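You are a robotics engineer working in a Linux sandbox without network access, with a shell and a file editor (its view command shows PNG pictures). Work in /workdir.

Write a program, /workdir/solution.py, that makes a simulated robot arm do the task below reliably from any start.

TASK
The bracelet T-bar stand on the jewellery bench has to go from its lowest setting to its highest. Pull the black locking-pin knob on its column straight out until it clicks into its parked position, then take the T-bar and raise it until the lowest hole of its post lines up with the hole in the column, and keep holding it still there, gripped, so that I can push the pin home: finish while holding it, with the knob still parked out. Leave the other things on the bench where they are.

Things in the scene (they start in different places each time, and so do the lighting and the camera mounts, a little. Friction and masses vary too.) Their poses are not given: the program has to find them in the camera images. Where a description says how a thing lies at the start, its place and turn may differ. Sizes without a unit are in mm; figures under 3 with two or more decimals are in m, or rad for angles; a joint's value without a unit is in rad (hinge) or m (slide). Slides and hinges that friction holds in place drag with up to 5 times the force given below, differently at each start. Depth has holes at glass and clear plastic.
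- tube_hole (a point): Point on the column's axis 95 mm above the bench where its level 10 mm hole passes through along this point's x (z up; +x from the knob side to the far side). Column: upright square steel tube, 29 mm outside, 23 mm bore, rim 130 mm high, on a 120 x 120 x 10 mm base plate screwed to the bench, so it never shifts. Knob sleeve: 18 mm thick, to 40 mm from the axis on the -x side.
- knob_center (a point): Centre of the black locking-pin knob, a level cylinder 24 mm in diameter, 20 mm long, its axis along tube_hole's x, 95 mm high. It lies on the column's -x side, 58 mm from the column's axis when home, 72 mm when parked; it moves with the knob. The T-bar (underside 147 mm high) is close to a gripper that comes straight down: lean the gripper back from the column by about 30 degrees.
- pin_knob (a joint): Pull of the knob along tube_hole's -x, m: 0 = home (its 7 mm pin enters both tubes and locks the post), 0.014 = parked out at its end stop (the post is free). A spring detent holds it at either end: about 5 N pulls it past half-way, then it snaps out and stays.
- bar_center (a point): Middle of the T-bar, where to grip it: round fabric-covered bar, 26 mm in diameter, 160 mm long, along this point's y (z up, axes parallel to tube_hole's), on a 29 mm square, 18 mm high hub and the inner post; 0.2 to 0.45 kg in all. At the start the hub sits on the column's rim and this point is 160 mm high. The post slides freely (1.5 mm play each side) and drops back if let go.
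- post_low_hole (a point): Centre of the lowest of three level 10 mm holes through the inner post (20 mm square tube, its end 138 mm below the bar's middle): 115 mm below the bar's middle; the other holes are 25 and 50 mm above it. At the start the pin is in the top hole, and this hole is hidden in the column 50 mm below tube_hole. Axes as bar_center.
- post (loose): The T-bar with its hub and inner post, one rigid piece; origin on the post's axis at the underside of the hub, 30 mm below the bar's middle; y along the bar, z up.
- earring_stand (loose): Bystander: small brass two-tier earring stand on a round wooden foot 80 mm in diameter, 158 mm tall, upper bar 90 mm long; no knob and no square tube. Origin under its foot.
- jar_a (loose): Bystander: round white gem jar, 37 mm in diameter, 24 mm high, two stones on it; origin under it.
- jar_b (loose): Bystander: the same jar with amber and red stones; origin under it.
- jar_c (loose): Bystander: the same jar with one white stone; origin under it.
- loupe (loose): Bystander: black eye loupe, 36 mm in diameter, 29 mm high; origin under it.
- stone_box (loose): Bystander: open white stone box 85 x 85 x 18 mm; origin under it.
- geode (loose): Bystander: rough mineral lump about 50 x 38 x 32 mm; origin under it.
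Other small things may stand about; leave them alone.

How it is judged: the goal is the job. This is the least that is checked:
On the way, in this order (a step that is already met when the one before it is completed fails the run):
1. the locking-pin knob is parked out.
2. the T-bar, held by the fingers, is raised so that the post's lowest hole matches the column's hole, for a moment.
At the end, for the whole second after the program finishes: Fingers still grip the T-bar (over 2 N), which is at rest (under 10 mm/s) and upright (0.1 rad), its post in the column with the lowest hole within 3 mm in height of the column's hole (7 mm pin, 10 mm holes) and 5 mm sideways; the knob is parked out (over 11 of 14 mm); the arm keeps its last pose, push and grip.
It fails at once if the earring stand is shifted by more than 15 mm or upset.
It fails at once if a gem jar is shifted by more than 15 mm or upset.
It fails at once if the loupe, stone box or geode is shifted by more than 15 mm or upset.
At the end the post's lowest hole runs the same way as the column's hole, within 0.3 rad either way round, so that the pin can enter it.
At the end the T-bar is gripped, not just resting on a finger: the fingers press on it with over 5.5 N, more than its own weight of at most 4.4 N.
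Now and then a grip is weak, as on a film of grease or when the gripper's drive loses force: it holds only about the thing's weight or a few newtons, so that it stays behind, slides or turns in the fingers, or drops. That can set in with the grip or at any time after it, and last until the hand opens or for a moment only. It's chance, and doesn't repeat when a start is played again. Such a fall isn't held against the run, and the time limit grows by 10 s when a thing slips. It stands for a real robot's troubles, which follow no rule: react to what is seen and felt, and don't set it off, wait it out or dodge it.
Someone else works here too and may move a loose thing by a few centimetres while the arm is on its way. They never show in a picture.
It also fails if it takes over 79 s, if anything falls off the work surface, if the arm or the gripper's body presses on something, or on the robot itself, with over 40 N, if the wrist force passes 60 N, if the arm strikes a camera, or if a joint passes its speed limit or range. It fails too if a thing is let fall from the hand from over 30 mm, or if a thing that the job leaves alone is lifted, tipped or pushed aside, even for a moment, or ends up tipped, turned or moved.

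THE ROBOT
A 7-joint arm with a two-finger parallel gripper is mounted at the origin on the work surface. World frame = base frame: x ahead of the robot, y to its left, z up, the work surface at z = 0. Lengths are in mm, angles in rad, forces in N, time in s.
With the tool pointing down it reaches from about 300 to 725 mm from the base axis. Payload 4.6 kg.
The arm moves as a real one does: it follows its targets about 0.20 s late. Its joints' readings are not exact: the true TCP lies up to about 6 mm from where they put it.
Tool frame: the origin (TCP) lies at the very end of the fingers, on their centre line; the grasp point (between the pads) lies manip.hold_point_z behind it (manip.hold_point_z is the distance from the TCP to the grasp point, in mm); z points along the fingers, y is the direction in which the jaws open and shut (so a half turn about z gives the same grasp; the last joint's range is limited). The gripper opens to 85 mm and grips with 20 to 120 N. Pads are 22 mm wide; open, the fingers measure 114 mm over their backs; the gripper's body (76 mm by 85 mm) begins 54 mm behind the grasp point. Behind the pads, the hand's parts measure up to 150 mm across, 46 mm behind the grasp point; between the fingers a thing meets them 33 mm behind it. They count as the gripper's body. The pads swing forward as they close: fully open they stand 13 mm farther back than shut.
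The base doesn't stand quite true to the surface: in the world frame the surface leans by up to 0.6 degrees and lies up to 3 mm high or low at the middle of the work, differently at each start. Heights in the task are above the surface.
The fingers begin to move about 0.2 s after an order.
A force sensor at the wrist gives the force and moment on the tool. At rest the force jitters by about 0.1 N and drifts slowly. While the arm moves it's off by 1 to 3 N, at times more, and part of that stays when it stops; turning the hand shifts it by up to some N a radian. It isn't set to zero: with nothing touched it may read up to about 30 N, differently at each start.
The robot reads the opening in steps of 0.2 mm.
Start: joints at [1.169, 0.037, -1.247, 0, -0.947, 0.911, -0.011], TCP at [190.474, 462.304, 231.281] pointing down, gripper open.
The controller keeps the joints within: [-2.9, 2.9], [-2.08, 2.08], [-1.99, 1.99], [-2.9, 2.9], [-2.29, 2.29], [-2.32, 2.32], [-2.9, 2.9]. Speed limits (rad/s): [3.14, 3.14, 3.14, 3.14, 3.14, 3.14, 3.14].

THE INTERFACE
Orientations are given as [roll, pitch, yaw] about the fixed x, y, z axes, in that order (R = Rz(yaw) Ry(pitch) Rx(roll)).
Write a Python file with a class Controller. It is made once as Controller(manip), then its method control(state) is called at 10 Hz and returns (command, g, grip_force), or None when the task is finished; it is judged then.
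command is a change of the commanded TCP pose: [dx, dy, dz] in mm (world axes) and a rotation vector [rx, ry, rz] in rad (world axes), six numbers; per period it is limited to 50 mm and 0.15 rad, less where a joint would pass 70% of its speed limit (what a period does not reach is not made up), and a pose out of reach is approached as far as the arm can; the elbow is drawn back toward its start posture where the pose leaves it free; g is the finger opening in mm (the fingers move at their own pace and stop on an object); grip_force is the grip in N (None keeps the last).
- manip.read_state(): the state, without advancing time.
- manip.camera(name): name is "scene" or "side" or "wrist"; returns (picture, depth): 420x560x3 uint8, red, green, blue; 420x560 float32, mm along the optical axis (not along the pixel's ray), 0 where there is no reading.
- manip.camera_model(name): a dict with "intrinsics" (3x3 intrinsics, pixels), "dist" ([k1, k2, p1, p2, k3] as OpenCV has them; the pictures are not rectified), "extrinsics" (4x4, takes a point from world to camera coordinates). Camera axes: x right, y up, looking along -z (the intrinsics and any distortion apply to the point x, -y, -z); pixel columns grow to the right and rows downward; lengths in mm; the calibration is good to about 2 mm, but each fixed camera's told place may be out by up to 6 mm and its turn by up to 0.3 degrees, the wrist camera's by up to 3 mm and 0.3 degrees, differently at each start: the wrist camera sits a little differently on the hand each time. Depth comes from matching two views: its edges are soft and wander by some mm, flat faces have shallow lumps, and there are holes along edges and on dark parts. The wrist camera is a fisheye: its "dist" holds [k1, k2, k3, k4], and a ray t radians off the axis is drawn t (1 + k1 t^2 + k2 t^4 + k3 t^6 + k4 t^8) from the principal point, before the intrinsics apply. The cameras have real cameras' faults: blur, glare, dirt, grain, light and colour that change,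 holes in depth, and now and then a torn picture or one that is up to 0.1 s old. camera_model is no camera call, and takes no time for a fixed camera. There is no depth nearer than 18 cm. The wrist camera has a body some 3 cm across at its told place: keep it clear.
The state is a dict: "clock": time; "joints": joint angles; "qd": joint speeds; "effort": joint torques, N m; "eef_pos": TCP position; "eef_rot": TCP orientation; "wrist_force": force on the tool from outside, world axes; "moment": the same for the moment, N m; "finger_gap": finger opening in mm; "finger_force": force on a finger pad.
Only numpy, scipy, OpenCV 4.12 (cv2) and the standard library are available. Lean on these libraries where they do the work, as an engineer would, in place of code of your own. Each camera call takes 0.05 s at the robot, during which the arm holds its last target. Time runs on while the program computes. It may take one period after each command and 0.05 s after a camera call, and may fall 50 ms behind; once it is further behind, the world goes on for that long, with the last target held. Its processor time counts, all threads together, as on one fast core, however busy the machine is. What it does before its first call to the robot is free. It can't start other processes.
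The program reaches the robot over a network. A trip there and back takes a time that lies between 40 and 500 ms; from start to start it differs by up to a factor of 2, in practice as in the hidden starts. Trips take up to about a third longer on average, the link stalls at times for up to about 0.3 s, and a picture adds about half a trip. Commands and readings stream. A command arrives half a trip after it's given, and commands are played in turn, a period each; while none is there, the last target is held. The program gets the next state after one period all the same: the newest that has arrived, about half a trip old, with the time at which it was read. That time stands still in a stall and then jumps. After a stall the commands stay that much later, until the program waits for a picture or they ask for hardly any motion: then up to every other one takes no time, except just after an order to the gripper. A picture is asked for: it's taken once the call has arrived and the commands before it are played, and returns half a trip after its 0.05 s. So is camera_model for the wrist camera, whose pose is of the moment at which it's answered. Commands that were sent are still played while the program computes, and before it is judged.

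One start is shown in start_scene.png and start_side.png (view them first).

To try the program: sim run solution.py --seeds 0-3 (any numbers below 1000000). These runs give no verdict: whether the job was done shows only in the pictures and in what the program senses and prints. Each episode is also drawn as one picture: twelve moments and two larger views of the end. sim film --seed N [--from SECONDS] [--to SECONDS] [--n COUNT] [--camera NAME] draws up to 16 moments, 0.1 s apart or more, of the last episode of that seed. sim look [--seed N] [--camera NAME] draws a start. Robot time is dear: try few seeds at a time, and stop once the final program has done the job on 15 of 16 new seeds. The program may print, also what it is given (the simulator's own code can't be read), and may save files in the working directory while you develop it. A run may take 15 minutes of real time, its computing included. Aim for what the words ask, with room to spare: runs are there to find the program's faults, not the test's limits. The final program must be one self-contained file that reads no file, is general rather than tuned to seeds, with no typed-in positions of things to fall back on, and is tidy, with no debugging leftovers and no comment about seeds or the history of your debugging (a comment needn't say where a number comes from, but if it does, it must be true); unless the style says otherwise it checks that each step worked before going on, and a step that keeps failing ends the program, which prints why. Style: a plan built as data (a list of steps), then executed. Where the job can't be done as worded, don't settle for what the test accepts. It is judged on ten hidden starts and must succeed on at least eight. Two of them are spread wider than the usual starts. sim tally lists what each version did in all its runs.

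View /workdir/start_scene.png

View /workdir/start_side.png

```bash
cd /workdir; ls -la; sim --help; sim run --help; sim look --help; sim film --help; python3 -c "import sys;print(sys.version)"; nproc
```

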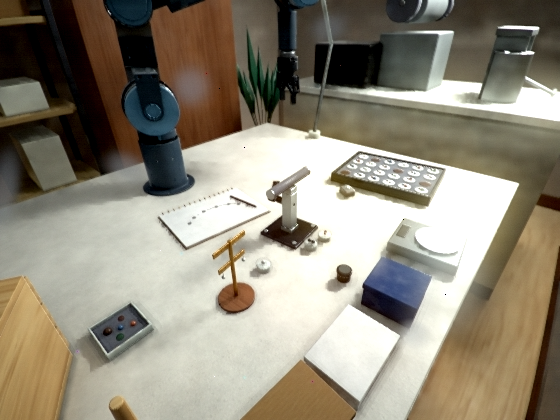

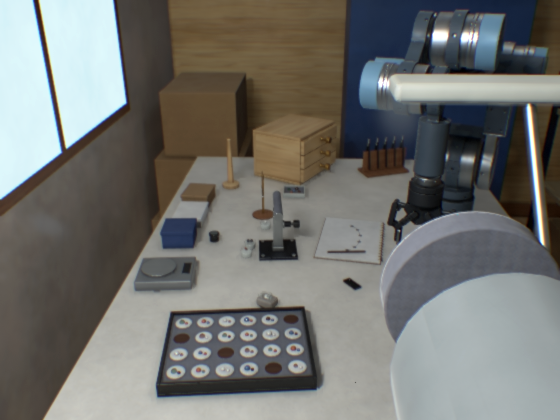

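```text
total 564
drwxr-xr-x  3 agent agent   4096 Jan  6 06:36 .
drwxr-xr-x 23 root  root    4096 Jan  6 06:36 ..
drwxr-xr-x  2 agent agent   4096 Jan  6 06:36 pics
-rw-r--r--  1 agent agent 319961 Jan  1  1970 start_scene.png
-rw-r--r--  1 agent agent 238471 Jan  1  1970 start_side.png
usage: sim [-h] {run,look,film,tally} ...

positional arguments:
  {run,look,film,tally}

options:
  -h, --help            show this help message and exit
usage: sim run [-h] [--seeds SEEDS] [--film] program

positional arguments:
  program

options:
  -h, --help     show this help message and exit
  --seeds SEEDS
  --film
usage: sim look [-h] [--seed SEED] [--camera CAMERA]

options:
  -h, --help       show this help message and exit
  --seed SEED
  --camera CAMERA
usage: sim film [-h] [--seed SEED] [--from START] [--to STOP] [--n N]
                [--camera CAMERA]

options:
  -h, --help       show this help message and exit
  --seed SEED
  --from START
  --to STOP
  --n N
  --camera CAMERA
3.13.15 (main, Aug  5 2026, 12:25:43) [GCC 15.3.0]
4
```

```bash
cd /workdir; sim look --seed 1; sim look --seed 2 --camera wrist; sim look --seed 3;  ls pics; python3 -c "import cv2,scipy,numpy;print(cv2.__version__,scipy.__version__,numpy.__version__)"; python3 -c "import matplotlib"; sim tally
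```

```text
picture: /workdir/pics/look_1.png
picture: /workdir/pics/look_2.png
picture: /workdir/pics/look_3.png
look_1.png
look_2.png
look_3.png
4.12.0 1.16.1 2.3.5
no runs yet
Traceback (most recent call last):
  File "<string>", line 1, in <module>
    import matplotlib
ModuleNotFoundError: No module named 'matplotlib'
```

View /workdir/pics/look_1.png

View /workdir/pics/look_2.png

View /workdir/pics/look_3.png

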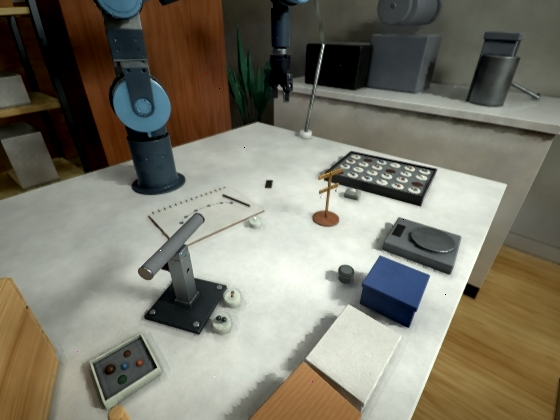

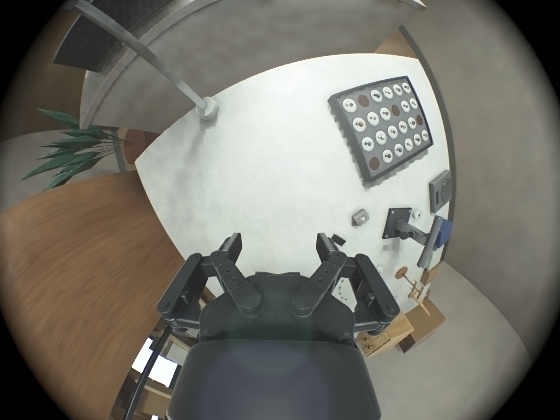

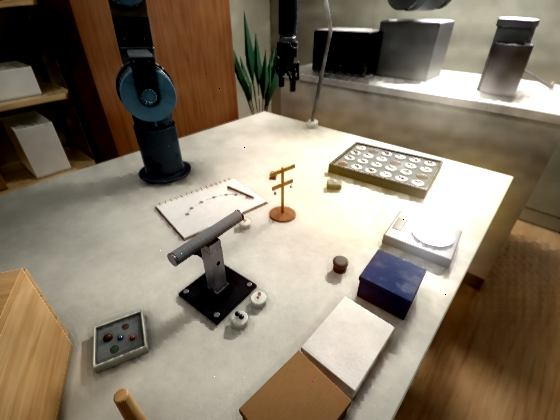

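```bash
cd /workdir; mkdir -p data; cat > probe.py <<'E'
import numpy as np, pickle, os, time
class Controller:
    def __init__(s, m):
        s.m=m; s.n=0
    def control(s, st):
        m=s.m
        if s.n==0:
            print(st, m.hold_point_z, [a for a in dir(m) if not a.startswith('_')])
            d={'state':st}
            for c in ('scene','side','wrist'):
                d[c]=(m.camera(c), m.camera_model(c)); print(c, m.read_state()['clock'])
            k=len(os.listdir('data')); pickle.dump(d,open(f'data/s{k}.pkl','wb'))
            if k==0:
                for c in ('scene','side','wrist'): print(d[c][1])
        s.n+=1
        return None if s.n>1 else (np.zeros(6),85,None)
E
sim run probe.py --seeds 0-5
```

```text
seed 0: ran (4.07 s)
  peaks (forces smoothed over 0.04 s; joint_speed as a share of its limit): {'wrist_N': 0.03, 'joint_speed': 0.0}
  printed:
    {'clock': 0.0, 'joints': array([ 1.16868815e+00,  3.71194497e-02, -1.24718817e+00,  6.36958591e-05,
           -9.47189483e-01,  9.10665477e-01, -1.12765226e-02]), 'qd': array([-0.00346909, -0.00231079, -0.00266318, -0.00015132,  0.00105096,
            0.00500077,  0.00068187]), 'effort': array([-1.54923813e-01, -5.56324456e+01,  4.82916782e+01, -3.00758998e+00,
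            7.12373533e+00,  8.76285627e-06,  6.39776024e-02]), 'eef_pos': array([190.3818778 , 462.14906801, 231.05870924]), 'eef_rot': array([-3.14152515e+00,  5.69198678e-04,  1.17994881e+00]), 'wrist_force': array([  7.85459641,  15.39814538, -25.81113266]), 'moment': array([ 0.36079717, -0.46332693, -0.16855114]), 'finger_force': 0.0, 'finger_gap': 85.412} 18.700000000000003 ['Unreachable', 'camera', 'camera_model', 'hold_point_z', 'read_state']
    scene 0.4667
    side 1.1583
    wrist 2.25
seed 1: ran (3.07 s)
  peaks (forces smoothed over 0.04 s; joint_speed as a share of its limit): {'wrist_N': 0.04, 'joint_speed': 0.0}
  printed:
    {'clock': 0.0, 'joints': array([ 1.16870578e+00,  3.71404462e-02, -1.24720848e+00,  4.91039019e-05,
           -9.47187413e-01,  9.10706784e-01, -1.13064679e-02]), 'qd': array([-0.0031373 , -0.00116393,  0.00368337,  0.00319689,  0.00215956,
            0.00285603,  0.00166626]), 'effort': array([-4.67793067e-01, -5.50086373e+01,  4.82762079e+01, -2.40025718e+00,
            7.27518916e+00, -4.71598036e-03,  6.29438813e-02]), 'eef_pos': array([190.37115389, 462.12899818, 231.03860985]), 'eef_rot': array([-3.14153822e+00,  6.49894571e-04,  1.17999226e+00]), 'wrist_force': array([  2.37636641, -14.46445676,  -6.6499475 ]), 'moment': array([-0.15520175,  0.05009792, -0.18089372]), 'finger_force': 0.0, 'finger_gap': 85.412} 18.700000000000003 ['Unreachable', 'camera', 'camera_model', 'hold_point_z', 'read_state']
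    scene 0.3
    side 0.725
    wrist 1.4083
seed 2: ran (2.93 s)
  peaks (forces smoothed over 0.04 s; joint_speed as a share of its limit): {'wrist_N': 0.05, 'joint_speed': 0.0}
  printed:
    {'clock': 0.0, 'joints': array([ 1.16872286e+00,  3.71888161e-02, -1.24719929e+00,  6.20970227e-05,
           -9.47200834e-01,  9.10717117e-01, -1.12960904e-02]), 'qd': array([ 0.00223508,  0.00130449,  0.0022376 , -0.00257414,  0.00173396,
            0.00120509,  0.00037324]), 'effort': array([-7.78298127e-02, -5.05942008e+01,  4.82311238e+01, -2.43690164e+00,
            7.12110263e+00,  1.38361396e-02, -1.11610869e-02]), 'eef_pos': array([190.35384536, 462.12557163, 231.01737213]), 'eef_rot': array([-3.14152506e+00,  7.12690852e-04,  1.18000264e+00]), 'wrist_force': array([ -0.58457136,  -5.68866315, -22.09318729]), 'moment': array([ 0.20814638,  0.29793693, -0.08353189]), 'finger_force': 0.0, 'finger_gap': 85.412} 18.700000000000003 ['Unreachable', 'camera', 'camera_model', 'hold_point_z', 'read_state']
    scene 0.275
    side 0.675
    wrist 1.2917
seed 3: ran (2.93 s)
  peaks (forces smoothed over 0.04 s; joint_speed as a share of its limit): {'wrist_N': 0.05, 'joint_speed': 0.0}
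  printed:
    {'clock': 0.0, 'joints': array([ 1.16870488e+00,  3.71319871e-02, -1.24721435e+00,  5.84737238e-05,
           -9.47164505e-01,  9.10697150e-01, -1.12915265e-02]), 'qd': array([ 1.82549286e-04,  1.13938549e-03, -4.19913178e-04, -2.22352728e-03,
           -9.44697059e-05, -1.42534851e-03, -1.35004674e-04]), 'effort': array([ 4.46504661e-01, -5.56928424e+01,  4.82636218e+01, -2.96458249e+00,
            7.12516916e+00,  5.21418552e-02,  7.74151727e-02]), 'eef_pos': array([190.37244176, 462.14202252, 231.0424117 ]), 'eef_rot': array([-3.14152964e+00,  6.14665866e-04,  1.17997906e+00]), 'wrist_force': array([ 7.2026303 , -0.15682069,  0.42289647]), 'moment': array([-0.00143419, -0.09691749, -0.05537308]), 'finger_force': 0.0, 'finger_gap': 85.412} 18.700000000000003 ['Unreachable', 'camera', 'camera_model', 'hold_point_z', 'read_state']
    scene 0.275
    side 0.6667
    wrist 1.2917
    {'intrinsics': array([[296.3975 ,   0.     , 276.90125],
           [  0.     , 295.5925 , 203.38375],
           [  0.     ,   0.     ,   1.     ]]), 'dist': array([ 0.057, -0.05 ,  0.   ,  0.   ,  0.   ]), 'extrinsics': array([[ 7.44511378e-01,  6.67596360e-01,  4.23186762e-03,
            -4.14484784e+02],
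           [-3.76432801e-01,  4.14550364e-01,  8.28520574e-01,
             1.21984655e+02],
           [ 5.51362997e-01, -6.18436008e-01,  5.59942630e-01,
            -1.11051524e+03],
           [ 0.00000000e+00,  0.00000000e+00,  0.00000000e+00,
             1.00000000e+00]])}
    {'intrinsics': array([[535.26666667,   0.        , 276.61833333],
           [  0.        , 535.02166667, 212.91833333],
           [  0.        ,   0.        ,   1.        ]]), 'dist': array([0., 0., 0., 0., 0.]), 'extrinsics': array([[-9.96580924e-01, -8.26081790e-02, -1.53339198e-03,
             5.33438654e+02],
           [ 3.22091948e-02, -4.05526992e-01,  9.13515422e-01,
            -1.38725463e+02],
           [-7.60856774e-02,  9.10342654e-01,  4.06801207e-01,
            -1.73690080e+03],
           [ 0.00000000e+00,  0.00000000e+00,  0.00000000e+00,
             1.00000000e+00]])}
    {'intrinsics': array([[133.4375 ,   0.     , 280.375  ],
           [  0.     , 133.175  , 207.44375],
           [  0.     ,   0.     ,   1.     ]]), 'dist': array([ 0.1013, -0.0175,  0.    ,  0.    ]), 'extrinsics': array([[ 9.24896575e-01, -3.80218500e-01, -4.67154724e-04,
            -3.35284828e+00],
           [ 3.62729554e-01,  8.82721037e-01, -2.98715317e-01,
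            -4.37961955e+02],
           [ 1.13989457e-01,  2.76111323e-01,  9.54342151e-01,
            -5.29026013e+02],
           [ 0.00000000e+00,  0.00000000e+00,  0.00000000e+00,
             1.00000000e+00]])}
seed 4: ran (3.12 s)
  peaks (forces smoothed over 0.04 s; joint_speed as a share of its limit): {'wrist_N': 0.04, 'joint_speed': 0.0}
  printed:
    {'clock': 0.0, 'joints': array([ 1.16870813e+00,  3.71425220e-02, -1.24720311e+00,  7.29716554e-05,
           -9.47184574e-01,  9.10697280e-01, -1.13243740e-02]), 'qd': array([-1.04126302e-03, -2.76294114e-03, -2.13551827e-03,  5.85577669e-04,
            1.48367010e-03, -9.24759344e-04, -6.06009910e-05]), 'effort': array([-3.18509873e-01, -5.51278130e+01,  4.81833758e+01, -3.01224843e+00,
            5.37190555e+00,  6.46598611e-02, -2.79378316e-02]), 'eef_pos': array([190.36239102, 462.13980443, 231.04034372]), 'eef_rot': array([-3.14151549e+00,  6.34004235e-04,  1.18001927e+00]), 'wrist_force': array([-17.78072199,  -1.37083182,  -5.4452584 ]), 'moment': array([ 0.02744025,  0.55032608, -0.1895138 ]), 'finger_force': 0.0, 'finger_gap': 85.412} 18.700000000000003 ['Unreachable', 'camera', 'camera_model', 'hold_point_z', 'read_state']
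    scene 0.3083
    side 0.7583
    wrist 1.4583
seed 5: ran (3.79 s)
  peaks (forces smoothed over 0.04 s; joint_speed as a share of its limit): {'wrist_N': 0.05, 'joint_speed': 0.0}
  printed:
    {'clock': 0.0, 'joints': array([ 1.16871040e+00,  3.71175800e-02, -1.24720763e+00,  3.79196757e-05,
           -9.47178420e-01,  9.10677090e-01, -1.13288896e-02]), 'qd': array([-0.00173285, -0.00413155,  0.00130025, -0.00020743,  0.00127368,
           -0.00467044, -0.00204905]), 'effort': array([-1.41821248e-01, -5.58801974e+01,  4.83098098e+01, -2.55393149e+00,
            7.06798389e+00, -2.83591794e-03,  9.23491647e-02]), 'eef_pos': array([190.38036079, 462.14323561, 231.05150867]), 'eef_rot': array([-3.14154964e+00,  5.87621620e-04,  1.18001613e+00]), 'wrist_force': array([  3.6490652 , -18.15694865,  -3.50487296]), 'moment': array([-1.08846177, -0.36128794,  0.75347873]), 'finger_force': 0.0, 'finger_gap': 85.412} 18.700000000000003 ['Unreachable', 'camera', 'camera_model', 'hold_point_z', 'read_state']
    scene 0.425
    side 1.0333
    wrist 2.0167
seed 0 drawn, picture: /workdir/pics/film_6_0.png
seed 1 drawn, picture: /workdir/pics/film_6_1.png
seed 2 drawn, picture: /workdir/pics/film_6_2.png
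seed 3 drawn, picture: /workdir/pics/film_6_3.png
seed 4 drawn, picture: /workdir/pics/film_6_4.png
seed 5 drawn, picture: /workdir/pics/film_6_5.png
6 run
```

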